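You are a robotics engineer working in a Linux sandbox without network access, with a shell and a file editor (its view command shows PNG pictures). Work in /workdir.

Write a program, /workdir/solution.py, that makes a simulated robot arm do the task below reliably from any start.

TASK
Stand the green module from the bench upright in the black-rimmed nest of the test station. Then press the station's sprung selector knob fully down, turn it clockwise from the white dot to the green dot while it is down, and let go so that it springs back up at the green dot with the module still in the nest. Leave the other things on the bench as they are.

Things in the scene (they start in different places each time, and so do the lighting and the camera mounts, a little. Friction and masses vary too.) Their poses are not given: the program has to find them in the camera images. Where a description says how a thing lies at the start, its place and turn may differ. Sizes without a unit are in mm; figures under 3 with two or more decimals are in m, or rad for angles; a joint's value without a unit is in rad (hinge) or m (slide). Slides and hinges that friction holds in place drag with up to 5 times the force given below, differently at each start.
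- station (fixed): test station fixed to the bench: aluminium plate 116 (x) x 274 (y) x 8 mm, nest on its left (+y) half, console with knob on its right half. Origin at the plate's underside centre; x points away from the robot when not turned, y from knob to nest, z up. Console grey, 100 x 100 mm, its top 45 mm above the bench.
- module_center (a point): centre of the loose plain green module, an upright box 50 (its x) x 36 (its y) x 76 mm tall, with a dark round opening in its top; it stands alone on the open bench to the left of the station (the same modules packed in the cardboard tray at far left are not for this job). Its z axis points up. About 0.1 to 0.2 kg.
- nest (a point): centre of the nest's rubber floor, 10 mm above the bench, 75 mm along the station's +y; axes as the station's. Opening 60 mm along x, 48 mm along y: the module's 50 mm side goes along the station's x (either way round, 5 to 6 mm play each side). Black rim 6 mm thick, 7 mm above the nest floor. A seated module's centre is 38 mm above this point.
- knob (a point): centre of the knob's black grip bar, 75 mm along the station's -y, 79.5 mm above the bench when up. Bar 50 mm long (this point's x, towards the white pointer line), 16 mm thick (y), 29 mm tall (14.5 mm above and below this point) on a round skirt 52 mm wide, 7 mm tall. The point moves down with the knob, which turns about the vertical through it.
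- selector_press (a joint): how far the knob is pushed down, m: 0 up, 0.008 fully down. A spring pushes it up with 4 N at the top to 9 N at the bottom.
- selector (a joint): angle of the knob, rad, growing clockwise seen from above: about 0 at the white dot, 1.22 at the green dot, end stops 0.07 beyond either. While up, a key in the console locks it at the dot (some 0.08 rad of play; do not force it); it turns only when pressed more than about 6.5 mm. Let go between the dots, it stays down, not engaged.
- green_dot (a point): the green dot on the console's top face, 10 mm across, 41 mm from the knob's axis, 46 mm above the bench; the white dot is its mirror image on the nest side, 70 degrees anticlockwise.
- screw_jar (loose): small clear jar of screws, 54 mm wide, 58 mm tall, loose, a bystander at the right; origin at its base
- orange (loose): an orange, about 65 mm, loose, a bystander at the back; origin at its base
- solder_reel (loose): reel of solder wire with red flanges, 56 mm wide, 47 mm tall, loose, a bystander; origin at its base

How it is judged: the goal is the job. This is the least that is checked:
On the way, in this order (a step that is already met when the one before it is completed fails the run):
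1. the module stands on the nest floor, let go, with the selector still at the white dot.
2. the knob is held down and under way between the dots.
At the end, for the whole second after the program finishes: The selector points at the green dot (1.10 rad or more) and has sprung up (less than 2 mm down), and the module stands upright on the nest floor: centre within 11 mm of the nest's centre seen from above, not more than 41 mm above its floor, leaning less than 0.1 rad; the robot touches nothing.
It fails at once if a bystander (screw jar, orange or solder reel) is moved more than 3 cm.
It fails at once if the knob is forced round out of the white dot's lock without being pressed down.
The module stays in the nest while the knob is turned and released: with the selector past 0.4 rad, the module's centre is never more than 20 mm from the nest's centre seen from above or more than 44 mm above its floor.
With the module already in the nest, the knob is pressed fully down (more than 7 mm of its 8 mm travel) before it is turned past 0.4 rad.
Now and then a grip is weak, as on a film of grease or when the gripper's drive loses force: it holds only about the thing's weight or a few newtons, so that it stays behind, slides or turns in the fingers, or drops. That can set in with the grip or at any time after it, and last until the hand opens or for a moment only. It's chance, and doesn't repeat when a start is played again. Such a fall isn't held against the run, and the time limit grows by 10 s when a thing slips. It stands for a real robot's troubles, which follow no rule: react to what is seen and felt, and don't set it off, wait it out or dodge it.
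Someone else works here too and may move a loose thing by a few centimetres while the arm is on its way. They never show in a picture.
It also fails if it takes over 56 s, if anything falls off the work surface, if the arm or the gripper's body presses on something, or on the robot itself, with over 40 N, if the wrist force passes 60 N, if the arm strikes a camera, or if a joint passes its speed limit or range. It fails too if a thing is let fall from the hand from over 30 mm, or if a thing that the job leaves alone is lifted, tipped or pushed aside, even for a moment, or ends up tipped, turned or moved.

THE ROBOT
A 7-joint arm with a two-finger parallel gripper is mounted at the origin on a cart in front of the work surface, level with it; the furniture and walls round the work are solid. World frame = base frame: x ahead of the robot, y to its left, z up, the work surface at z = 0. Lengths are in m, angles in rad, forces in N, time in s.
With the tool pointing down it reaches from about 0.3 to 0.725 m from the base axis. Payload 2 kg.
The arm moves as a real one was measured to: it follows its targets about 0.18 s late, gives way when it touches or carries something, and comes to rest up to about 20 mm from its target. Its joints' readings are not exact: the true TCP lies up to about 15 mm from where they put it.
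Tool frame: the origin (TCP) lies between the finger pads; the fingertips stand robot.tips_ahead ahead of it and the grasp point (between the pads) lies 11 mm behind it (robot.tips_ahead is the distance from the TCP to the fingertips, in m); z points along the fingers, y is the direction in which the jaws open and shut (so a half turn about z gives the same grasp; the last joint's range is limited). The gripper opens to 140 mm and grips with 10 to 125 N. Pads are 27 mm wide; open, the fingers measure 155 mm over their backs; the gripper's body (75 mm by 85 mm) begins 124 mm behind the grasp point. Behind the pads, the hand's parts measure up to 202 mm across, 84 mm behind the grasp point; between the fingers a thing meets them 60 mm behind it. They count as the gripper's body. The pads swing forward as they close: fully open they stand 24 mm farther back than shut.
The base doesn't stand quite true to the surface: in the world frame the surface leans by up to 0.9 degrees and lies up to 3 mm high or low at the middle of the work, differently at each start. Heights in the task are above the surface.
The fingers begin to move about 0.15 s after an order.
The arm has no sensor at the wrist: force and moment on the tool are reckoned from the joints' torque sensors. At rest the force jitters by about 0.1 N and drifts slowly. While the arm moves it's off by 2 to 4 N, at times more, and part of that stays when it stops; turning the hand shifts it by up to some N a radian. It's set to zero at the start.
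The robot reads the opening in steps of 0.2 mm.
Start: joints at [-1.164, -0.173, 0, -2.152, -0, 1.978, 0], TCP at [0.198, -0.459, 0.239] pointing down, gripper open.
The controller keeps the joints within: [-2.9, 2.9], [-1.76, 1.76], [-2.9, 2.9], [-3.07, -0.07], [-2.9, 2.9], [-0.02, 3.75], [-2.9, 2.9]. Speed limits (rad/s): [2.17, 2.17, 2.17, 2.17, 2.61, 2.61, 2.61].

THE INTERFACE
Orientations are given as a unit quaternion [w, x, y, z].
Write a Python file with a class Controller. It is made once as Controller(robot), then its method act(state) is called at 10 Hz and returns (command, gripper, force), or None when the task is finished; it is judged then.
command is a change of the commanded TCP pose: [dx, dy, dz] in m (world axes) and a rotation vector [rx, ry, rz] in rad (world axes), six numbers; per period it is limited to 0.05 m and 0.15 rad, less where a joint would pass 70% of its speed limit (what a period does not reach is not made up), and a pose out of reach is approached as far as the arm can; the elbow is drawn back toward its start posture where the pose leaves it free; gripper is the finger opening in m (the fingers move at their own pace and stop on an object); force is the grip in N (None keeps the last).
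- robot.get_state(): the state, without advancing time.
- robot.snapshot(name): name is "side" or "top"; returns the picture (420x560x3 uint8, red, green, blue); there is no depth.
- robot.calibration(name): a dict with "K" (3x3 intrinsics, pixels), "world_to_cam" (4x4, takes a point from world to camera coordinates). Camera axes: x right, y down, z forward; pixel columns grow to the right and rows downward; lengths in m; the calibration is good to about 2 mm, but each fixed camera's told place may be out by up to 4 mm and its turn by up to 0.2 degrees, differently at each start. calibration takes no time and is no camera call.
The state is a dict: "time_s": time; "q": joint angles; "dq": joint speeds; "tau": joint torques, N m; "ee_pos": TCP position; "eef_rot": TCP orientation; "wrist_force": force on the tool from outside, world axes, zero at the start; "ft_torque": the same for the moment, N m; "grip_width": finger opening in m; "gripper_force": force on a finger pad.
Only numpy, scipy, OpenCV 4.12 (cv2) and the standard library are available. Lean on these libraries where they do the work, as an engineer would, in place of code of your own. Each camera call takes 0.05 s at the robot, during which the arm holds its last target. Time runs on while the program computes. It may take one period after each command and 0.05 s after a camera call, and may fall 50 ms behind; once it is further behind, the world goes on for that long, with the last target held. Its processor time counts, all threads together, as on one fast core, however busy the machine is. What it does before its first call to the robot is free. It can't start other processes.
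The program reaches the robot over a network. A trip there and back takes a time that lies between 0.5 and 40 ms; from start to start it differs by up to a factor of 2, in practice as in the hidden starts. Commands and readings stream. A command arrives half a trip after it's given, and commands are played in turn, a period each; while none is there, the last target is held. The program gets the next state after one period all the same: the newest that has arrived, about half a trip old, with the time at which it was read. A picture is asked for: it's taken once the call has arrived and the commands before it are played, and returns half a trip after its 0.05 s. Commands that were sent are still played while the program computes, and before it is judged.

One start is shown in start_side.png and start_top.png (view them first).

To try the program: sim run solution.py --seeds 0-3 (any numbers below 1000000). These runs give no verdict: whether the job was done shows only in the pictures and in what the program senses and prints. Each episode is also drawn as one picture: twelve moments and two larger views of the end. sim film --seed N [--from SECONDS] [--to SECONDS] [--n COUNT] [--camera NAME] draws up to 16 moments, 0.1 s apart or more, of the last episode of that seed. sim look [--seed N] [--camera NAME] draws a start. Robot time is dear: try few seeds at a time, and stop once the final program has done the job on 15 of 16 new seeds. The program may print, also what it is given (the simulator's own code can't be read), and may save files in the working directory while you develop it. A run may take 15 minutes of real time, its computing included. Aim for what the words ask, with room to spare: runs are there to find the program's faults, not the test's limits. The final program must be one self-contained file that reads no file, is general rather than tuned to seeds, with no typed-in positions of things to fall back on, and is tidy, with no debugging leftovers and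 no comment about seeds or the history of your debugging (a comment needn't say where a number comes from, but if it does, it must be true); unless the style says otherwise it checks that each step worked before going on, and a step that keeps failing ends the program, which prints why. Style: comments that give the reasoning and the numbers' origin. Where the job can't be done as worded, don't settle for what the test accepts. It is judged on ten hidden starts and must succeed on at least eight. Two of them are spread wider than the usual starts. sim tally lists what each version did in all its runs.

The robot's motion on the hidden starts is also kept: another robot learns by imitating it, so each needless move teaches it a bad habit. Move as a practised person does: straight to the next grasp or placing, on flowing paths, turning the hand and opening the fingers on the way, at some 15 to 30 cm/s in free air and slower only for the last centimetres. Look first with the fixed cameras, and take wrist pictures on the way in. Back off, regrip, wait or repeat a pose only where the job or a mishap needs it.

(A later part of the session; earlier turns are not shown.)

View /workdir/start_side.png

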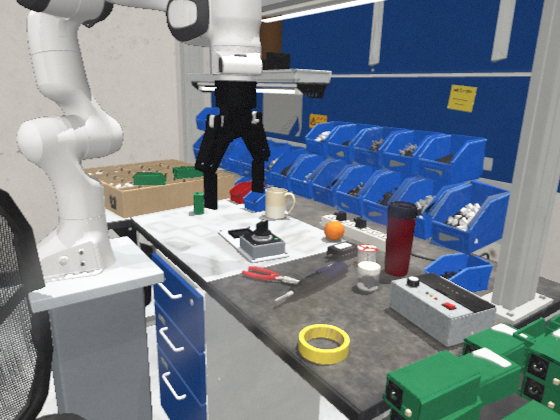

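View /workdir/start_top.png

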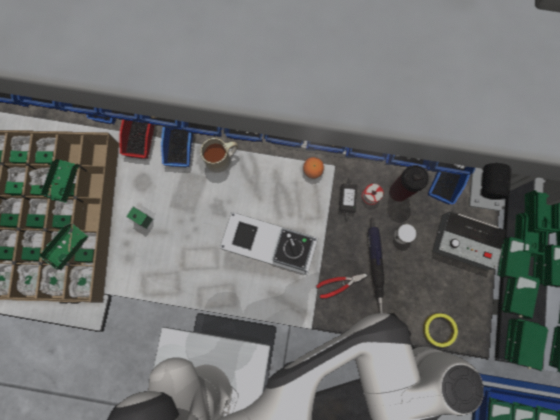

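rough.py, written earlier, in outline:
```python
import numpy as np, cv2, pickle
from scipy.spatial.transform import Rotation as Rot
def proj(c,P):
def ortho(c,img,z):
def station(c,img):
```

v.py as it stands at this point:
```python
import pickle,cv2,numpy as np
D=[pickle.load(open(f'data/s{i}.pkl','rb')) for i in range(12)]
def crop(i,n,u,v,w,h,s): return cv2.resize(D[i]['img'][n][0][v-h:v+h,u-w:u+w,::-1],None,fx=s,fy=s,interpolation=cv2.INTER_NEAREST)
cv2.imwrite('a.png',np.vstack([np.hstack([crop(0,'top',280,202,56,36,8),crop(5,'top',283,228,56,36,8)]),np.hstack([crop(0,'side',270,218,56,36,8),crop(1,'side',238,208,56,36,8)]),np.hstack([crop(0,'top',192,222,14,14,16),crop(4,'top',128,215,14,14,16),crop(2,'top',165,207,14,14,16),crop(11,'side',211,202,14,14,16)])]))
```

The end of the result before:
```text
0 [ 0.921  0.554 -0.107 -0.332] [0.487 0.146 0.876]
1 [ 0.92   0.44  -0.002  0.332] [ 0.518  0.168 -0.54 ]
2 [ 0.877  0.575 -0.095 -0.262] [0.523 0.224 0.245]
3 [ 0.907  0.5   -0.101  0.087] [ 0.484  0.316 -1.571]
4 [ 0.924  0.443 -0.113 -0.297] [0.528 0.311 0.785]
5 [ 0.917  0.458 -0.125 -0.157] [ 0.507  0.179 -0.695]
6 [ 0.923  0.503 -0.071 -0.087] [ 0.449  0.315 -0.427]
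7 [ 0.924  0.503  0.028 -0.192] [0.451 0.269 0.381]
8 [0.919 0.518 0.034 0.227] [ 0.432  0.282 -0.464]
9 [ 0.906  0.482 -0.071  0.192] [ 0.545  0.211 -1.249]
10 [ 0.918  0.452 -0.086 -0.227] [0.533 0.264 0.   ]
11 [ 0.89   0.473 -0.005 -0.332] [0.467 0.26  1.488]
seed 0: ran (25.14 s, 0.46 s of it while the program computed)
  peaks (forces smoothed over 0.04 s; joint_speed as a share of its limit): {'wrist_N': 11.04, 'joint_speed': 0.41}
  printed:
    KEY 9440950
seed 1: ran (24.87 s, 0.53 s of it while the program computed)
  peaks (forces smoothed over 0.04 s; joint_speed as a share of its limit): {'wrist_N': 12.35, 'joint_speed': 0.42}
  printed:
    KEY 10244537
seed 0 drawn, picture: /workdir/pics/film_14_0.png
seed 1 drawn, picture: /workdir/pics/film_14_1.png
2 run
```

```bash
cd /workdir; cat > v.py <<'E'
import pickle,cv2,numpy as np,sys
from rough import *
np.set_printoptions(precision=1,suppress=True,linewidth=200)
rows=[]
for s in (0,1):
    d=pickle.load(open(f'data/e{s}.pkl','rb'))
    for n in('top','side'):
        L=[]
        for p in d['pics']:
            if p['cam']==n and p['tag'] not in('go','start','open'):
                uv=proj(d['cal'][n],p['st']['ee_pos'])
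                c=cv2.getRectSubPix(p['img'],(80,80),(round(uv[0])+.5,round(uv[1])+.5-(12 if n=='side' else 0)))[...,::-1]
                c=cv2.resize(c,None,fx=4,fy=4,interpolation=cv2.INTER_NEAREST);cv2.putText(c,p['tag'],(5,15),0,.6,(0,0,255),2);cv2.circle(c,(158,158+(48 if n=='side' else 0)),2,(0,0,255),-1);L.append(c)
        L=L[:1]+L[2:3]+L[4:7]+L[-3:]
        rows.append(np.hstack([L[i] for i in (0,1,3,5,6,7)]))
cv2.imwrite('a.png',np.vstack(rows))
for st,p,y,w in d['log']:
    R=Rot.from_quat(st['eef_rot'],scalar_first=True)*(Rot.from_euler('z',y)*Rot.from_euler('x',np.pi)).inv()
    print('%.2f'%st['time_s'],p*1e3,(st['ee_pos']-p)*1e3,R.as_rotvec()*1e3,st['wrist_force'],st['ft_torque']*10,'%.1f %.0f'%(st['grip_width']*1e3,st['gripper_force']))
print([(round(p['before']['time_s'],3),round(p['st']['time_s'],3)) for p in d['pics'][:12]])
E
python3 v.py
```

View /workdir/a.png

View /workdir/pics/film_14_0.png

```text
0.00 [ 197.9 -456.1  237.4] [-0.8 -1.5  0.2] [ 3.2  1.4 -1.5] [0. 0. 0.] [ 0.  -0.1  0. ] 139.9 0
0.68 [ 200.2 -451.7  236.8] [-3.  -5.9  0.7] [ 3.2  1.4 -5.9] [-0.2  0.1 -0. ] [-0.1  0.1  0. ] 139.9 0
0.78 [ 203.8 -444.6  235.9] [ -6.7 -13.    1.6] [  3.2   1.4 -13. ] [-0.1 -0.  -0.4] [-0.2 -0.1  0. ] 134.1 0
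0.88 [ 208.8 -435.   234.7] [-11.4 -22.    2.2] [  4.3   2.  -21.7] [-0.7 -0.1  0. ] [-0.6  0.3 -0.2] 109.4 0
0.97 [ 214.9 -423.   233.3] [-15.9 -31.5   1.9] [  7.7   3.9 -28.5] [-1.1  0.7  0.8] [-1.   0.5 -0.5] 90.3 0
1.21 [ 222.2 -408.8  231.5] [-14.7 -32.6  -1.1] [ 16.1  10.9 -15.5] [1.1 0.9 0.9] [-0.9 -1.1  0.7] 89.9 0
1.31 [ 230.5 -392.6  229.5] [-20.9 -44.1   0.6] [ 16.5  12.4 -23.4] [0.2 0.7 2. ] [-2.3 -0.3  0.4] 89.9 0
1.41 [ 239.7 -374.5  227.2] [-26.6 -53.8   2. ] [ 17.8  15.4 -29.6] [-0.1 -1.1  1.8] [-3.   0.1  0.4] 89.9 0
1.51 [ 249.8 -354.8  224.8] [-29.7 -60.4   3. ] [ 20.   17.9 -34.9] [-0.1 -0.5  1.1] [-1.9 -0.1  0.3] 89.9 0
1.74 [ 260.7 -333.6  222.2] [-21.7 -47.2   3. ] [ 17.   22.1 -22. ] [1.4 1.2 0.1] [ 0.6 -1.7  0.6] 89.9 0
1.84 [ 272.2 -311.1  219.4] [-29.9 -61.    5.3] [ 15.7  21.2 -35.7] [-1.5 -0.3 -0.3] [-0.8  0.8 -0.7] 89.9 0
1.94 [ 284.3 -287.5  216.5] [-35.3 -71.1   6.1] [ 19.1  19.2 -45.8] [ 0.2 -0.4  1.3] [-2.5  0.2  0.8] 89.9 0
2.04 [ 296.9 -262.9  213.4] [-36.7 -76.4   6.2] [ 22.2  19.2 -51.2] [-0.2  0.9  0.4] [-1.3 -0.2  0.6] 89.9 0
2.27 [ 309.9 -237.5  210.3] [-24.6 -54.5   4.4] [ 15.4  24.7 -30.2] [ 2.3  3.1 -0.5] [ 2.1 -1.9  1.3] 89.9 0
2.38 [ 323.3 -211.5  207. ] [-34.3 -70.    6.8] [ 13.6  23.4 -45.8] [ 0.   1.3 -0.6] [-0.3  0.5  1.3] 89.9 0
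2.48 [ 336.8 -185.   203.7] [-39.6 -80.1   7.8] [ 17.7  20.6 -56.2] [-0.7  0.5 -1. ] [-0.5  0.9  0.8] 89.9 0
2.58 [ 350.5 -158.3  200.4] [-40.2 -83.3   7.9] [ 19.9  20.4 -60.2] [ 0.2  1.1 -0.6] [-0.3 -0.2  0.9] 89.9 0
2.81 [ 364.2 -131.5  197.1] [-26.8 -55.8   4.8] [  9.1  25.6 -33.4] [ 1.9  4.4 -1. ] [ 3.4 -1.7  1.4] 89.9 0
2.91 [ 377.9 -104.8  193.8] [-36.4 -72.1   7.1] [  7.4  24.3 -48.9] [-1.1  0.7 -0.3] [-0.7  0.8  0.4] 89.9 0
3.01 [391.5 -78.4 190.5] [-41.2 -81.9   8.4] [  9.8  20.8 -58.9] [-0.9  0.1  0.6] [-2.   0.2  0.5] 89.9 0
3.11 [404.8 -52.4 187.3] [-42.3 -83.7   9.5] [  6.9  17.5 -61.8] [ 0.6  0.9 -1. ] [-0.1 -0.5  1.1] 89.9 0
3.34 [417.8 -27.  184.1] [-32.9 -54.2   8.3] [-12.5  12.4 -33.7] [ 0.5  4.2 -0.4] [ 3.5 -1.1  0.8] 89.9 0
3.44 [430.4  -2.4 181.1] [-41.8 -69.6   9.9] [-15.9   9.9 -47. ] [-0.5  1.   1.3] [-1.1 -0.2  0.8] 89.9 0
3.54 [442.5  21.3 178.2] [-46.6 -79.3   9.5] [-17.9   5.5 -54.9] [ 1.8  1.8 -1.7] [0.8 0.6 3.3] 89.9 0
3.64 [454.   43.8 175.4] [-47.2 -79.9   8.5] [-19.7   2.4 -56. ] [ 1.8  0.9 -1.2] [0.6 0.1 2. ] 89.9 0
3.88 [464.9  65.  172.7] [-34.4 -46.8   4.1] [ -8.1   1.2 -32. ] [ 1.   5.  -0.7] [ 3.8 -0.8  1.7] 89.9 0
3.98 [475.   84.7 170.3] [-39.3 -56.8   5.1] [ -1.8   2.4 -42.7] [0.1 1.5 0.3] [-0.4 -0.   1.5] 89.9 0
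4.08 [484.2 102.7 168.1] [-40.5 -62.3   6.4] [ -0.7   0.5 -47. ] [ 0.4  2.8 -1.2] [0.6 0.5 2.3] 89.9 0
4.17 [492.5 118.9 166.1] [-39.1 -60.3   6.9] [ -2.8  -1.2 -44.7] [ 1.3  2.2 -0.1] [ 0.4 -0.5  2.3] 89.9 0
4.41 [499.8 133.1 164.3] [-28.3 -33.3   2.9] [  0.6   2.9 -20.9] [ 0.2  4.5 -1.3] [ 3.8 -0.1  1.7] 89.9 0
4.51 [506.  145.1 162.8] [-30.2 -39.3   2.7] [  1.4   5.9 -24.5] [ 0.4  0.3 -1.8] [0.5 0.7 0.9] 89.9 0
4.61 [510.9 154.8 161.6] [-29.1 -40.9   3.1] [ -1.1   5.  -23.3] [0.2 1.  0.1] [-0.6 -0.4  1.1] 89.9 0
4.71 [514.5 161.9 160.7] [-26.2 -35.4   3.2] [ -2.4   3.9 -17.4] [ 1.2  2.4 -1.1] [ 1.4 -0.2  2.2] 89.9 0
4.94 [516.8 166.3 160.2] [-17.8 -12.9  -0. ] [2.3 6.7 1.6] [2.2 2.7 0.8] [ 1.2 -1.8  2. ] 89.9 0
5.04 [517.6 167.8 160. ] [-16.  -11.4  -1. ] [3.9 8.1 4.2] [1.7 1.8 1. ] [-0.4 -1.5  2.1] 89.9 0
5.14 [517.6 167.8 160. ] [-12.8  -8.6  -1.4] [4.4 7.2 8.1] [2.3 2.4 1.7] [-0.5 -2.2  2.8] 89.9 0
5.24 [517.6 167.8 160. ] [-10.4  -4.9  -1.7] [ 5.7  6.7 11.5] [1.8 3.6 1.5] [ 0.2 -2.1  3. ] 89.9 0
5.47 [517.6 167.8 160. ] [-8.4 -0.9 -2.6] [ 8.3  7.6 14.7] [1.5 3.  1.8] [-0.3 -2.   2.6] 89.9 0
5.58 [517.6 167.8 160. ] [-8.2 -1.3 -2.6] [ 8.4  7.6 13.9] [1.5 2.8 2. ] [-0.6 -2.   2.6] 89.9 0
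5.67 [517.6 167.8 160. ] [-8.  -1.7 -2.5] [ 8.3  7.4 13.1] [1.2 3.2 1.9] [-0.5 -1.9  2.5] 89.9 0
5.78 [517.6 167.8 160. ] [-7.9 -1.8 -2.5] [ 8.2  7.3 12.9] [1.  3.1 2. ] [-0.5 -2.1  2.4] 89.9 0
6.01 [520.7 168.4 153. ] [-11.1  -2.1   4.5] [ 7.9  7.3 13.6] [0.7 3.2 1.9] [-0.4 -1.8  2.2] 89.9 0
6.24 [523.9 169.  146. ] [-14.2  -2.9  11.4] [ 7.8  7.3 13.2] [0.5 3.1 1.9] [-0.4 -1.6  2.2] 89.9 0
6.34 [523.9 169.  146. ] [-14.3  -3.1  10.5] [ 7.2  8.4 13.6] [-0.1  3.3  2.1] [-0.2 -1.1  2. ] 89.9 0
6.44 [523.9 169.  146. ] [-12.9  -3.2   7.1] [ 6.1  8.3 14.1] [0.3 3.8 2.3] [-0.3 -1.7  2.3] 89.9 0
6.54 [523.9 169.  146. ] [-11.4  -2.7   1.8] [ 6.6 10.  14.3] [2.1 3.5 0.9] [ 0.1 -2.1  3.3] 89.9 0
6.64 [523.9 169.  146. ] [-10.6  -2.2  -2.2] [ 8.  13.7 14.4] [2.9 3.7 0.9] [ 0.  -2.1  3.8] 89.9 0
6.74 [525.4 169.3 145.1] [-11.6  -2.4  -2.9] [ 8.7 15.7 14. ] [2.3 3.6 1.1] [ 0.2 -2.2  3.4] 89.9 0
6.84 [526.9 169.6 144.2] [-12.5  -2.6  -1.8] [ 8.5 15.  13.9] [2.1 3.8 1. ] [ 0.3 -1.9  3.6] 89.9 0
6.94 [526.9 169.6 144.2] [-11.8  -2.4  -1.2] [ 8.4 13.6 14.1] [2.8 4.  1. ] [ 0.5 -2.   3.9] 89.9 0
7.04 [526.9 169.6 144.2] [-11.1  -2.1  -0.9] [ 8.4 12.7 14.3] [2.9 3.7 1. ] [ 0.5 -2.   3.9] 89.9 0
7.14 [526.9 169.6 144.2] [-10.4  -1.9  -1.2] [ 8.5 12.8 14.3] [2.5 3.3 1.1] [ 0.3 -2.1  3.4] 89.9 0
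7.24 [526.9 169.6 144.2] [-10.   -1.9  -1.6] [ 8.3 13.3 14.1] [2.4 3.2 0.8] [ 0.3 -1.9  3.3] 89.9 0
7.34 [526.9 169.6 142. ] [-9.8 -2.   0.3] [ 8.  13.7 13.9] [2.2 3.4 1.1] [ 0.  -1.9  3.1] 89.9 0
7.44 [526.9 169.6 135.9] [-9.7 -2.1  6.2] [ 7.5 13.8 13.7] [1.8 3.  1.1] [ 0.1 -2.   2.9] 89.9 0
7.54 [526.9 169.6 126.9] [-9.6 -2.1 14.9] [ 7.2 13.6 13.7] [1.7 3.2 1.3] [ 0.1 -1.7  2.9] 89.9 0
7.64 [526.9 169.6 116.1] [-8.9 -1.8 24.4] [ 7.7 12.9 13.8] [2.4 2.8 1.8] [-0.1 -1.9  3.3] 89.9 0
7.74 [526.9 169.6 104.2] [-7.4 -0.8 32.4] [ 9.5 12.1 14. ] [2.8 2.7 2.6] [-0.6 -2.4  3.3] 89.9 0
7.84 [526.9 169.6  92.4] [-5.3  0.  37. ] [11.1 11.8 14.1] [2.5 3.3 2. ] [ 0.1 -2.3  3.3] 89.9 0
7.94 [526.9 169.6  81.5] [-3.9  0.5 37.3] [11.9 12.1 13.9] [3.  1.7 1.7] [-0.5 -2.2  2.7] 89.9 0
8.04 [526.9 169.6  72.5] [-3.4  0.6 33.5] [12.1 13.4 13.8] [2.7 1.6 2. ] [-0.9 -2.6  2.5] 89.9 0
8.14 [526.9 169.6  66.5] [-3.4  0.6 26.6] [12.1 14.9 13.6] [2.9 3.6 1.9] [-0.5 -2.7  3.7] 89.9 0
8.24 [526.9 169.6  64.2] [-3.6  0.6 17.1] [12.1 16.4 13.5] [1.8 3.9 0.5] [ 0.5 -1.7  3.3] 89.9 0
8.34 [526.9 169.6  64.2] [-3.8  0.7  7.7] [12.1 17.8 13.4] [2.2 1.9 0.5] [-0.1 -1.8  2.4] 89.9 0
8.44 [526.9 169.6  64.2] [-4.   0.8  1.4] [12.1 19.2 13.4] [ 1.2  2.8 -0.3] [ 0.4 -1.3  2.2] 89.9 0
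8.54 [526.9 169.6  64.2] [-4.   0.8 -1.5] [11.6 20.  13.3] [1.  2.8 0.5] [-0.  -1.7  2.2] 89.9 0
8.64 [526.9 169.6  64.2] [-3.8  0.6 -1.8] [10.6 19.5 13.5] [0.8 2.8 1.1] [ 0.1 -1.6  2. ] 89.9 0
8.74 [524.6 168.7  59.3] [-1.3  1.4  3. ] [ 9.7 18.8 13.7] [0.9 2.8 1. ] [-0.  -1.5  2.2] 89.9 0
8.84 [522.3 167.8  54.4] [1.1 2.2 7.9] [ 8.6 18.4 13.9] [0.7 2.9 1.4] [-0.1 -1.7  2.1] 89.9 0
8.94 [522.3 167.8  54.4] [1.2 1.9 7.5] [ 7.9 17.3 13.9] [0.7 2.9 1.5] [ 0.3 -1.7  1.8] 89.9 0
9.04 [522.3 167.8  54.4] [0.4 1.2 5.3] [ 7.4 15.6 13.6] [1.3 3.  0.6] [ 0.6 -1.5  2.3] 89.9 0
9.14 [522.3 167.8  54.4] [-1.5  0.2  2.1] [ 6.5 15.7 13.3] [1.4 2.  1.1] [-0.6 -1.4  2. ] 89.9 0
9.24 [522.3 167.8  54.4] [-2.8 -0.5  0.2] [ 5.3 16.5 13.1] [1.7 2.4 1. ] [-0.3 -1.9  2.5] 89.9 0
9.34 [521.6 168.1  52.7] [-2.4 -1.1  1.5] [ 4.4 16.5 13.2] [1.5 2.8 1.2] [-0.1 -1.8  2.5] 89.9 0
9.44 [521.  168.4  51. ] [-1.6 -1.5  3.1] [ 3.7 15.9 13.3] [1.5 2.7 1.1] [-0.  -1.9  2.5] 89.9 0
9.54 [521.  168.4  51. ] [-1.5 -1.6  3. ] [ 3.  15.3 13.6] [1.7 2.8 1.3] [ 0.1 -1.9  2.6] 89.9 0
9.64 [521.  168.4  51. ] [-1.7 -1.5  2.4] [ 2.5 14.5 14.2] [1.7 2.7 1.5] [-0.1 -2.   2.5] 89.9 0
9.74 [521.  168.4  51. ] [-2.2 -1.4  1.5] [ 1.8 14.3 15. ] [1.7 3.  2. ] [-0.2 -2.1  2.8] 89.9 0
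9.84 [521.  168.4  51. ] [-2.6 -1.5  0.8] [ 1.1 14.4 15.4] [1.1 2.9 1.8] [-0.2 -1.8  2.4] 89.9 0
9.94 [521.  168.4  51. ] [-2.6 -1.7  0.6] [ 0.4 14.3 15.5] [0.8 2.8 1.6] [-0.1 -1.7  2.1] 89.9 0
10.18 [521.  168.4  51. ] [-2.4 -2.   0.5] [-0.8 13.8 15.4] [1.1 2.7 1.7] [-0.1 -1.9  2.1] 89.9 0
10.28 [521.  168.4  51. ] [-2.4 -2.1  0.5] [-1.1 13.7 15.4] [1.1 2.6 1.2] [-0.  -1.9  2.2] 84.2 0
10.38 [521.  168.4  51. ] [-2.3 -2.3  0.5] [-1.6 13.6 15.3] [1.2 2.7 1.3] [-0.1 -2.   2.2] 59.4 0
10.47 [521.  168.4  51. ] [-1.9 -2.1  0.6] [-1.7 12.2 15.6] [-7.7  0.9 40.1] [-3.2 29.5  6.2] 35.0 36
10.57 [521.  168.4  51. ] [-1.4 -1.8  1.1] [-1.7 10.2 16.1] [1.6 3.1 0.5] [-0.1 -1.9  2.8] 34.8 40
10.68 [521.  168.4  51. ] [-1.5 -2.1  0.8] [-2.4 10.4 16. ] [1.6 3.4 3.4] [2.5 0.2 2.8] 34.8 41
10.78 [521.  168.4  51. ] [-1.5 -2.   0.8] [-2.9 10.3 16.3] [1.5 3.1 4.7] [1.8 0.8 2.9] 34.8 41
10.88 [521.  168.4  51. ] [-1.5 -2.   0.8] [-3.3 10.1 16.6] [1.5 3.2 5.9] [1.6 1.7 3.2] 34.8 41
10.97 [521.  168.4  51. ] [-1.5 -2.   0.8] [-3.8 10.  16.9] [1.5 3.2 6.1] [1.8 1.8 3. ] 34.8 41
11.07 [521.  168.4  51. ] [-1.5 -2.   0.8] [-4.2  9.8 17.1] [1.6 3.2 5.8] [2.2 1.7 3.2] 34.8 41
11.18 [521.  168.4  51. ] [-1.5 -2.   0.8] [-4.6  9.6 17.4] [1.6 3.3 5.9] [2.3 1.8 3.1] 34.8 41
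11.28 [521.  168.4  54.7] [-1.5 -1.9 -2.9] [-5.1  9.5 17.6] [1.4 3.3 5.7] [2.6 2.1 2.9] 34.8 41
11.51 [521.  168.4  64. ] [ -1.5  -1.9 -12.1] [-5.8  9.2 18.1] [1.7 3.2 5.6] [2.8 2.  3.1] 34.8 41
11.61 [521.  168.4  76. ] [ -1.5  -1.9 -24.1] [-5.9  9.  18.2] [1.8 3.5 3.3] [3.3 0.7 3.1] 34.8 41
11.71 [521.  168.4  88.1] [ -1.3  -2.  -35.9] [-6.1  8.4 18.1] [ 2.2  2.8 -0.7] [ 0.7 -1.4  2.9] 34.8 40
11.81 [521.  168.4  97.3] [ -0.   -2.5 -42.8] [-5.8  4.6 16.8] [ 1.5  2.3 -2.1] [ 1.  -0.9  2.2] 34.8 40
11.91 [521.  168.4 101. ] [  1.   -3.2 -39.3] [-6.4  1.8 15.8] [ 2.4  2.  -2.6] [ 1.1 -0.5  2.7] 34.8 40
12.01 [521.  168.4 101. ] [  1.7  -3.8 -28. ] [-7.8 -0.1 15.3] [ 2.5  1.6 -1.8] [ 1.2 -0.5  2.5] 34.8 40
12.11 [521.  168.4 101. ] [  2.3  -3.9 -16.6] [-8.5 -3.7 15.4] [ 2.   1.5 -0.4] [ 0.8 -0.8  2.2] 34.8 40
12.21 [521.  168.4 101. ] [ 2.5 -3.9 -9.3] [-8.4 -7.5 15.5] [ 2.3  2.3 -0.6] [ 1.1 -0.3  2.9] 34.8 40
12.31 [521.  168.4 101. ] [ 2.4 -3.8 -6.9] [-8.4 -8.8 15.8] [ 1.8  2.5 -0.1] [ 0.8 -0.6  2.6] 34.8 40
12.41 [520.2 167.7 101. ] [ 2.9 -3.1 -6.9] [-8.7 -8.3  9.5] [ 1.8  2.4 -0.6] [ 0.9 -0.8  2.3] 34.8 40
12.64 [518.  165.6 101. ] [ 5.  -1.3 -6.9] [-9.1 -8.  -9. ] [ 1.4  2.6 -0.2] [ 0.6 -0.9  2.5] 34.8 40
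12.74 [514.6 162.3 101. ] [ 8.5  1.8 -6.9] [ -9.1  -8.1 -37.7] [1.5 2.6 0. ] [ 0.4 -0.9  2.5] 34.8 40
12.84 [510.  158.  100.9] [12.9  6.  -6.9] [ -9.2  -7.8 -75.5] [ 1.7  2.8 -0.1] [ 0.5 -1.   2.6] 34.8 40
12.94 [504.5 152.8 100.9] [18.1 10.7 -7.1] [  -9.6   -6.9 -113.3] [1.8 3.3 0.1] [ 1.  -1.3  2.7] 34.8 40
13.18 [498.2 146.9 100.8] [19.7 11.  -9.2] [ -13.2   -0.6 -119.4] [ 1.5  2.3 -0.3] [ 0.1 -1.2  2.3] 34.8 40
13.28 [491.3 140.4 100.7] [24.2 15.5 -9.3] [ -14.4    0.9 -154.4] [2.8 3.9 0. ] [ 1.4 -2.2  3.6] 34.8 40
13.38 [483.9 133.4 100.7] [27.2 18.8 -9.3] [ -16.4    3.6 -175.9] [ 3.4  3.5 -0.1] [ 1.2 -2.3  3.5] 34.8 40
13.47 [476.2 126.1 100.6] [28.6 20.6 -9.2] [ -19.1    7.2 -190. ] [3.4 5.  0.1] [ 1.5 -2.6  4.7] 34.8 40
13.71 [468.3 118.6 100.5] [20.4 14.2 -7.6] [ -22.3   15.1 -156.8] [ 2.4  4.5 -1.5] [ 1.4 -0.7  4.5] 34.8 40
13.81 [460.4 111.2 100.4] [23.8 18.6 -6.8] [ -23.1   15.7 -188. ] [ 3.9  5.2 -2.1] [ 2.6 -1.2  4.9] 34.8 40
13.91 [452.7 103.9 100.4] [25.9 21.2 -6.9] [ -24.    17.4 -198.4] [ 2.   5.7 -2.8] [ 3.1 -0.1  4.5] 34.8 40
14.01 [445.3  96.9 100.3] [26.4 21.3 -7.5] [ -24.5   19.4 -199. ] [ 3.1  5.1 -1.5] [ 2.1 -1.6  4.6] 34.8 40
14.24 [438.3  90.4 100.2] [17.7 12.  -7.2] [ -22.7   21.6 -148.4] [ 3.1  5.3 -1. ] [ 0.9 -1.5  5.4] 34.8 40
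14.34 [432.   84.5 100.2] [19.9 15.4 -6.5] [ -22.1   20.6 -166.9] [ 1.7  5.2 -0.8] [ 1.9 -1.6  4. ] 34.8 40
14.44 [426.5  79.3 100.1] [20.3 16.9 -6.6] [ -21.3   21.6 -162.9] [ 1.1  5.9 -2.4] [ 2.3 -0.5  4.7] 34.8 40
14.54 [422.   75.  100.1] [18.6 15.7 -7.1] [ -19.9   23.7 -148.8] [ 2.   6.6 -1.8] [ 2.1 -1.   5.5] 34.8 40
14.78 [418.5  71.7 100. ] [ 9.4  7.7 -6.7] [-14.9  25.4 -94.5] [ 1.9  5.4 -1.3] [ 0.8 -1.1  5. ] 34.8 40
14.88 [416.3  69.6 100. ] [ 8.8  8.4 -6.2] [-13.6  24.5 -90.4] [ 2.3  6.9 -1.3] [ 2.  -1.3  5.6] 34.8 40
14.97 [415.6  68.9 100. ] [ 6.5  7.3 -6.3] [-12.3  25.2 -68.3] [ 1.9  6.4 -0.9] [ 1.8 -1.6  5.2] 34.8 40
15.07 [415.6  68.9 100. ] [ 3.3  5.  -6.5] [-10.7  26.2 -44. ] [ 1.9  5.4 -1.2] [ 1.1 -1.3  4.5] 34.8 40
15.31 [415.6  68.9 100. ] [-0.8  1.7 -6.3] [ -8.7  25.7 -19.2] [ 1.3  5.1 -1.8] [ 0.8 -0.7  4.3] 34.8 40
15.41 [415.6  68.9 100. ] [-1.1  1.7 -6.1] [ -8.5  25.2 -17.1] [ 1.5  5.1 -1.7] [ 1.1 -0.9  4.2] 34.8 40
15.51 [415.6  68.9 100. ] [-1.1  1.7 -6.1] [ -8.4  24.9 -16.1] [ 1.6  5.  -1.6] [ 1. -1.  4.] 34.8 40
15.61 [415.6  68.9 100. ] [-1.1  1.7 -6.1] [ -8.4  24.8 -15.7] [ 1.5  5.  -1.7] [ 0.9 -0.9  3.9] 34.8 40
15.84 [415.6  68.9 100. ] [-1.   1.2 -6.1] [ -8.3  24.8 -15.6] [ 1.1  5.  -1.9] [ 1.1 -0.7  4.2] 34.8 40
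15.94 [416.   68.5  96.5] [-1.4  1.5 -2.6] [ -8.3  24.8 -15.6] [ 1.   5.1 -1.8] [ 1.  -0.5  4.1] 34.8 40
16.04 [416.4  68.   92.9] [-1.7  1.8  1. ] [ -8.3  24.8 -15.7] [ 0.6  5.1 -1.8] [ 1.  -0.7  4. ] 34.8 40
16.14 [416.4  68.   92.9] [-1.5  1.5  0.6] [ -8.   23.5 -15.6] [ 0.8  4.7 -1.6] [ 0.8 -0.8  3.7] 34.8 40
16.24 [416.4  68.   92.9] [-1.5  1.  -0.7] [ -7.4  20.9 -15.6] [ 0.4  5.  -0.8] [ 1.  -1.2  4.1] 34.8 40
16.34 [416.4  68.   92.9] [-2.2  0.3 -2.2] [ -7.   19.7 -15.6] [ 0.5  4.9 -1.2] [ 0.9 -1.1  4.2] 34.8 40
16.44 [416.4  68.   92.9] [-2.7 -0.2 -3.1] [ -7.   19.9 -15.7] [ 0.4  4.8 -1. ] [ 0.8 -1.   3.9] 34.8 40
16.54 [417.2  68.5  91.1] [-3.6 -0.9 -1.4] [ -7.   19.9 -15.8] [ 0.3  4.9 -0.8] [ 1.  -1.1  4. ] 34.8 40
16.64 [418.   69.1  89.2] [-4.4 -1.5  0.4] [ -7.2  19.7 -15.7] [ 0.5  5.  -0.9] [ 1.  -1.2  4.2] 34.8 40
16.74 [418.   69.1  89.2] [-4.1 -1.4  0.4] [ -7.2  18.7 -15.5] [ 0.2  4.9 -0.6] [ 0.9 -1.2  4.1] 34.8 40
16.84 [418.   69.1  89.2] [-3.7 -1.2  0.2] [ -7.2  16.6 -14.9] [ 0.   4.9 -0.7] [ 0.9 -1.2  4. ] 34.8 40
16.94 [418.   69.1  89.2] [-3.7 -1.  -0.2] [ -7.2  15.4 -14.3] [-0.1  4.9 -0.8] [ 0.9 -1.   4. ] 34.8 40
17.04 [418.   69.1  89.2] [-3.8 -0.9 -0.5] [ -7.5  15.1 -13.9] [-0.3  4.6 -0.7] [ 0.9 -1.   3.9] 34.8 40
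17.14 [418.   69.1  86.2] [-3.9 -1.   2.5] [ -7.8  15.1 -13.9] [-0.1  4.8 -0.7] [ 0.9 -0.9  4. ] 34.8 40
17.38 [418.   69.1  83.2] [-3.8 -1.2  5.5] [ -8.2  14.9 -14.1] [-0.1  4.9 -0.8] [ 1.  -0.9  4. ] 34.8 40
17.48 [418.   69.1  80.2] [-3.7 -1.2  8.2] [ -8.1  13.9 -14.1] [-0.1  5.2 -0.2] [ 0.9 -1.3  4.3] 34.8 40
17.57 [418.   69.1  77.2] [-3.6 -1.2  9.7] [ -7.9  12.4 -14.1] [-0.2  5.2 -0.4] [ 0.9 -1.3  4.3] 34.8 40
17.68 [418.   69.1  74.2] [-3.8 -1.2 10.1] [ -8.1  11.7 -14. ] [-0.1  5.4 -0.6] [ 1.  -1.   4.5] 34.8 40
17.77 [418.   69.1  71.2] [-4.  -1.3  9.8] [ -8.4  11.8 -14. ] [ 0.1  6.6 -0.4] [ 1.5 -1.2  5.5] 34.8 40
17.88 [418.   69.1  68.2] [-4.1 -1.4  9.5] [ -8.8  12.1 -13.9] [0.7 6.5 0. ] [ 1.4 -1.8  5.6] 34.8 40
17.98 [418.   69.1  65.2] [-4.  -1.5  9.3] [ -9.2  12.4 -13.8] [ 0.   6.5 -0.2] [ 1.4 -1.5  5.4] 34.8 40
18.07 [418.   69.1  62.2] [-4.  -1.6  9.2] [ -9.5  12.4 -13.7] [-0.2  6.6 -0. ] [ 1.5 -1.4  5.4] 34.8 40
18.18 [418.   69.1  59.2] [-3.5 -1.6 10.2] [ -9.5  11.4 -13.5] [1.4 4.7 2.3] [-1.1 -3.2  4.9] 34.8 41
18.27 [418.   69.1  56.2] [-3.2 -1.7 13.2] [ -9.4  10.4 -12.9] [-0.9  4.6  6.1] [0.2 4.8 4.6] 34.8 41
18.38 [418.   69.1  53.2] [-3.1 -1.7 16.1] [ -9.5  10.1 -12.6] [-1.8  4.6  8.6] [0.7 7.5 4.5] 34.8 41
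18.48 [418.   69.1  55.8] [-2.8 -1.6 13.5] [ -9.4   8.9 -12.1] [-2.8  4.4 11. ] [ 0.8 10.7  4.3] 34.8 41
18.71 [418.   69.1  60.6] [-2.2 -1.5  8.6] [ -9.1   6.6 -11.4] [-3.1  4.2 12.8] [ 0.7 13.1  4.5] 34.8 41
18.81 [418.   69.1  63.2] [-2.1 -1.5  5.6] [ -9.1   5.8 -11.3] [0.8 5.2 2.2] [ 1.9 -2.1  3.9] 40.8 0
18.91 [418.   69.1  63.2] [-2.4 -1.7  1.7] [ -9.3   6.  -11.4] [0.9 3.8 1.1] [ 0.6 -2.   3.2] 65.5 0
19.01 [418.   69.1  63.2] [-3.5 -2.  -0.9] [-10.4  10.3 -11.5] [1.3 3.3 1.1] [ 0.5 -2.1  2.7] 70.0 0
19.11 [418.   69.1  63.2] [-3.6 -2.  -1.1] [-10.6  10.9 -11.4] [1.2 3.2 1.3] [ 0.5 -2.1  2.6] 70.0 0
19.21 [418.   69.1  63.2] [-3.7 -2.  -1.1] [-10.7  10.9 -11.3] [1.2 3.4 1.3] [ 0.6 -2.2  2.8] 70.0 0
19.31 [418.   69.1  63.2] [-3.7 -2.  -1.1] [-10.8  10.8 -11.2] [1.7 3.3 1.5] [ 0.7 -2.3  2.8] 70.0 0
19.41 [418.   69.1  66. ] [-3.6 -2.  -3.9] [-10.9  10.8 -11.2] [1.6 3.4 1.2] [ 0.6 -2.   2.8] 70.0 0
19.64 [418.   69.1  73.6] [ -3.6  -2.1 -11.5] [-11.1  10.8 -11.2] [1.6 3.  1.4] [ 0.5 -2.1  2.6] 70.0 0
19.74 [418.   69.1  84.8] [ -3.6  -2.1 -22.7] [-11.1  10.8 -11.2] [1.3 3.1 1.3] [ 0.5 -2.1  2.6] 70.0 0
19.84 [418.   69.1  98.4] [ -3.4  -2.1 -36.1] [-11.1  10.2 -11.2] [1.1 2.9 0.7] [ 0.5 -1.7  2.3] 70.0 0
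19.94 [418.   69.1 113.2] [ -1.6  -1.8 -48. ] [-10.3   5.6 -11.2] [ 1.5  3.2 -0. ] [ 0.5 -2.   2.5] 70.0 0
20.04 [418.   69.1 128. ] [ -0.4  -1.6 -55. ] [-10.2   4.9 -11.4] [ 0.9  3.7 -1.2] [ 0.6 -0.3  3. ] 70.0 0
20.14 [418.   69.1 141.6] [  0.5  -1.5 -55.9] [-10.3   5.3 -11.7] [ 1.   5.8 -1.5] [ 1.2 -0.3  4.8] 70.0 0
20.24 [418.   69.1 152.8] [  1.4  -1.5 -51.3] [-10.1   4.2 -12.1] [ 0.3  4.5 -1.5] [0.8 0.5 3.8] 70.0 0
20.34 [418.   69.1 160.4] [  1.9  -1.4 -42.5] [ -9.7   1.9 -12.4] [ 1.3  6.2 -1.8] [1.3 0.9 5.1] 70.0 0
20.44 [418.   69.1 163.2] [  2.1  -1.5 -30.4] [ -9.3  -0.8 -12.6] [ 2.4  5.3 -1.2] [1.1 0.3 4.3] 70.0 0
20.54 [418.9  66.3 162.8] [  1.2   1.3 -17.9] [ -8.8  -3.5 -24.7] [2.7 4.6 1. ] [ 0.8 -1.4  3.9] 70.0 0
20.64 [421.4  58.5 161.5] [-1.3  9.  -8.7] [ -8.4  -6.1 -58. ] [1.9 3.5 1.3] [ 0.5 -1.4  2.7] 70.0 0
20.74 [425.3  46.9 159.6] [-4.9 20.3 -3.4] [  -7.8   -8.1 -103.9] [1.1 3.7 1.9] [ 0.8 -1.7  2.5] 64.0 0
20.84 [430.   32.2 157.2] [-9.3 32.8 -0.8] [  -7.6   -8.4 -149.4] [1.1 4.  0.9] [ 1.  -1.2  2.8] 50.0 0
20.94 [435.5  15.7 154.5] [-13.9  43.8   1.9] [  -5.6   -7.9 -187.3] [0.8 6.5 0.2] [ 1.9 -0.7  4.5] 50.0 0
21.04 [441.2  -1.9 151.6] [-18.5  51.6   4.5] [  -0.2   -6.  -215.7] [0.6 5.9 0.5] [ 1.5 -0.8  4.2] 50.0 0
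21.14 [447.  -19.5 148.7] [-22.8  55.8   6.3] [   6.7   -1.8 -233. ] [ 1.1  5.4 -1.5] [0.8 0.8 3.8] 50.0 0
21.24 [452.4 -36.1 146. ] [-25.5  56.1   7.3] [  10.9    2.7 -237.3] [1.2 6.9 0.2] [ 1.  -0.5  5.2] 50.0 0
21.34 [457.2 -50.7 143.6] [-25.7  53.3   7.4] [  13.5    4.4 -228.6] [-0.1  6.9  0.5] [ 0.7 -0.9  5.5] 50.0 0
21.44 [461.  -62.4 141.7] [-24.1  47.8   6.5] [  15.5    4.6 -206.7] [0.2 6.2 0.2] [ 0.1 -1.2  5. ] 50.0 0
21.54 [463.5 -70.1 140.5] [-21.2  39.6   4.7] [  16.8    4.9 -171.9] [1.4 7.3 0.6] [ 0.5 -1.7  5.3] 50.0 0
21.64 [464.4 -72.9 140. ] [-17.3  28.2   2.3] [  17.1    5.5 -123.9] [-0.2  6.4  0.6] [ 0.  -1.3  5.1] 50.0 0
21.74 [464.4 -72.9 140. ] [-13.4  16.6  -0.1] [ 15.9   6.4 -76.2] [-0.4  7.1 -0.2] [-0.2 -1.1  5.6] 50.0 0
21.84 [464.4 -72.9 140. ] [-10.7   8.8  -1.9] [ 13.9   8.  -45.1] [0.7 7.9 0.9] [ 0.4 -2.   5.7] 50.0 0
21.94 [464.4 -72.9 140. ] [-9.2  5.2 -2.8] [ 12.3   9.6 -30. ] [-0.8  6.8  0.3] [ 0.2 -1.2  5.5] 50.0 0
22.04 [464.4 -72.9 140. ] [-8.5  4.5 -3.1] [ 11.6  10.1 -24. ] [-0.8  7.1 -0.3] [ 0.3 -0.8  5.2] 50.0 0
22.14 [467.7 -74.7 135.2] [-11.5   6.4   1.9] [ 11.    9.8 -21.2] [-0.8  7.2 -0.3] [ 0.5 -0.8  5.3] 50.0 0
22.24 [471.  -76.6 130.3] [-14.7   8.3   6.9] [  9.9   9.6 -19.9] [-0.8  7.  -0. ] [ 0.7 -0.8  5.1] 50.0 0
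22.34 [471.  -76.6 130.3] [-14.2   7.7   6.5] [  8.5   8.6 -18.7] [-1.   7.5  0.4] [ 1.  -0.6  5.4] 50.0 0
22.44 [471.  -76.6 130.3] [-12.4   5.8   4.4] [  6.1   6.4 -17.5] [-1.2  7.   0.7] [ 0.9 -0.9  5.1] 50.0 0
22.54 [471.  -76.6 130.3] [-10.8   3.6   0.8] [  3.3   7.3 -17. ] [-0.8  7.2  1.1] [ 1.1 -1.7  5.2] 50.0 0
22.64 [471.  -76.6 130.3] [-10.    2.2  -2. ] [  1.1  10.3 -16.7] [-1.3  7.7  1.1] [ 1.4 -1.8  5.9] 50.0 0
22.74 [472.2 -75.8 129.5] [-10.8   0.9  -2.2] [ -0.5  12.2 -16.3] [-0.7  7.7  0.8] [ 1.6 -1.7  5.7] 50.0 0
22.84 [473.4 -75.  128.6] [-11.6   0.   -1.3] [ -1.6  12.2 -15.8] [-0.5  7.8  1.3] [ 1.6 -1.8  5.5] 50.0 0
22.94 [473.4 -75.  128.6] [-11.2   0.1  -0.9] [ -2.6  11.5 -15.2] [-0.4  8.2  1.3] [ 1.7 -1.9  5.7] 50.0 0
23.04 [473.4 -75.  128.6] [-10.7   0.3  -0.8] [ -3.6  11.1 -14.1] [-1.2  8.3  1.5] [ 2.1 -1.8  6.1] 50.0 0
23.14 [473.4 -75.  128.6] [-10.1   0.7  -1.2] [ -4.8  11.1 -12.8] [-0.9  8.4  1.7] [ 2.2 -2.   6. ] 50.0 0
23.24 [473.4 -75.  128.6] [-9.8  0.7 -1.6] [ -5.8  11.6 -12.1] [-0.6  8.3  1.5] [ 2.  -1.8  5.9] 50.0 0
23.34 [473.4 -75.  128.6] [-9.8  0.5 -1.9] [ -6.6  12.1 -12.1] [-0.8  8.2  1.5] [ 2.1 -2.   5.7] 50.0 0
[(0.0, 0.058), (0.058, 0.125), (0.975, 1.042), (1.042, 1.108), (1.508, 1.575), (1.575, 1.642), (2.042, 2.108), (2.108, 2.175), (2.575, 2.642), (2.642, 2.708), (3.108, 3.175), (3.175, 3.242)]
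```

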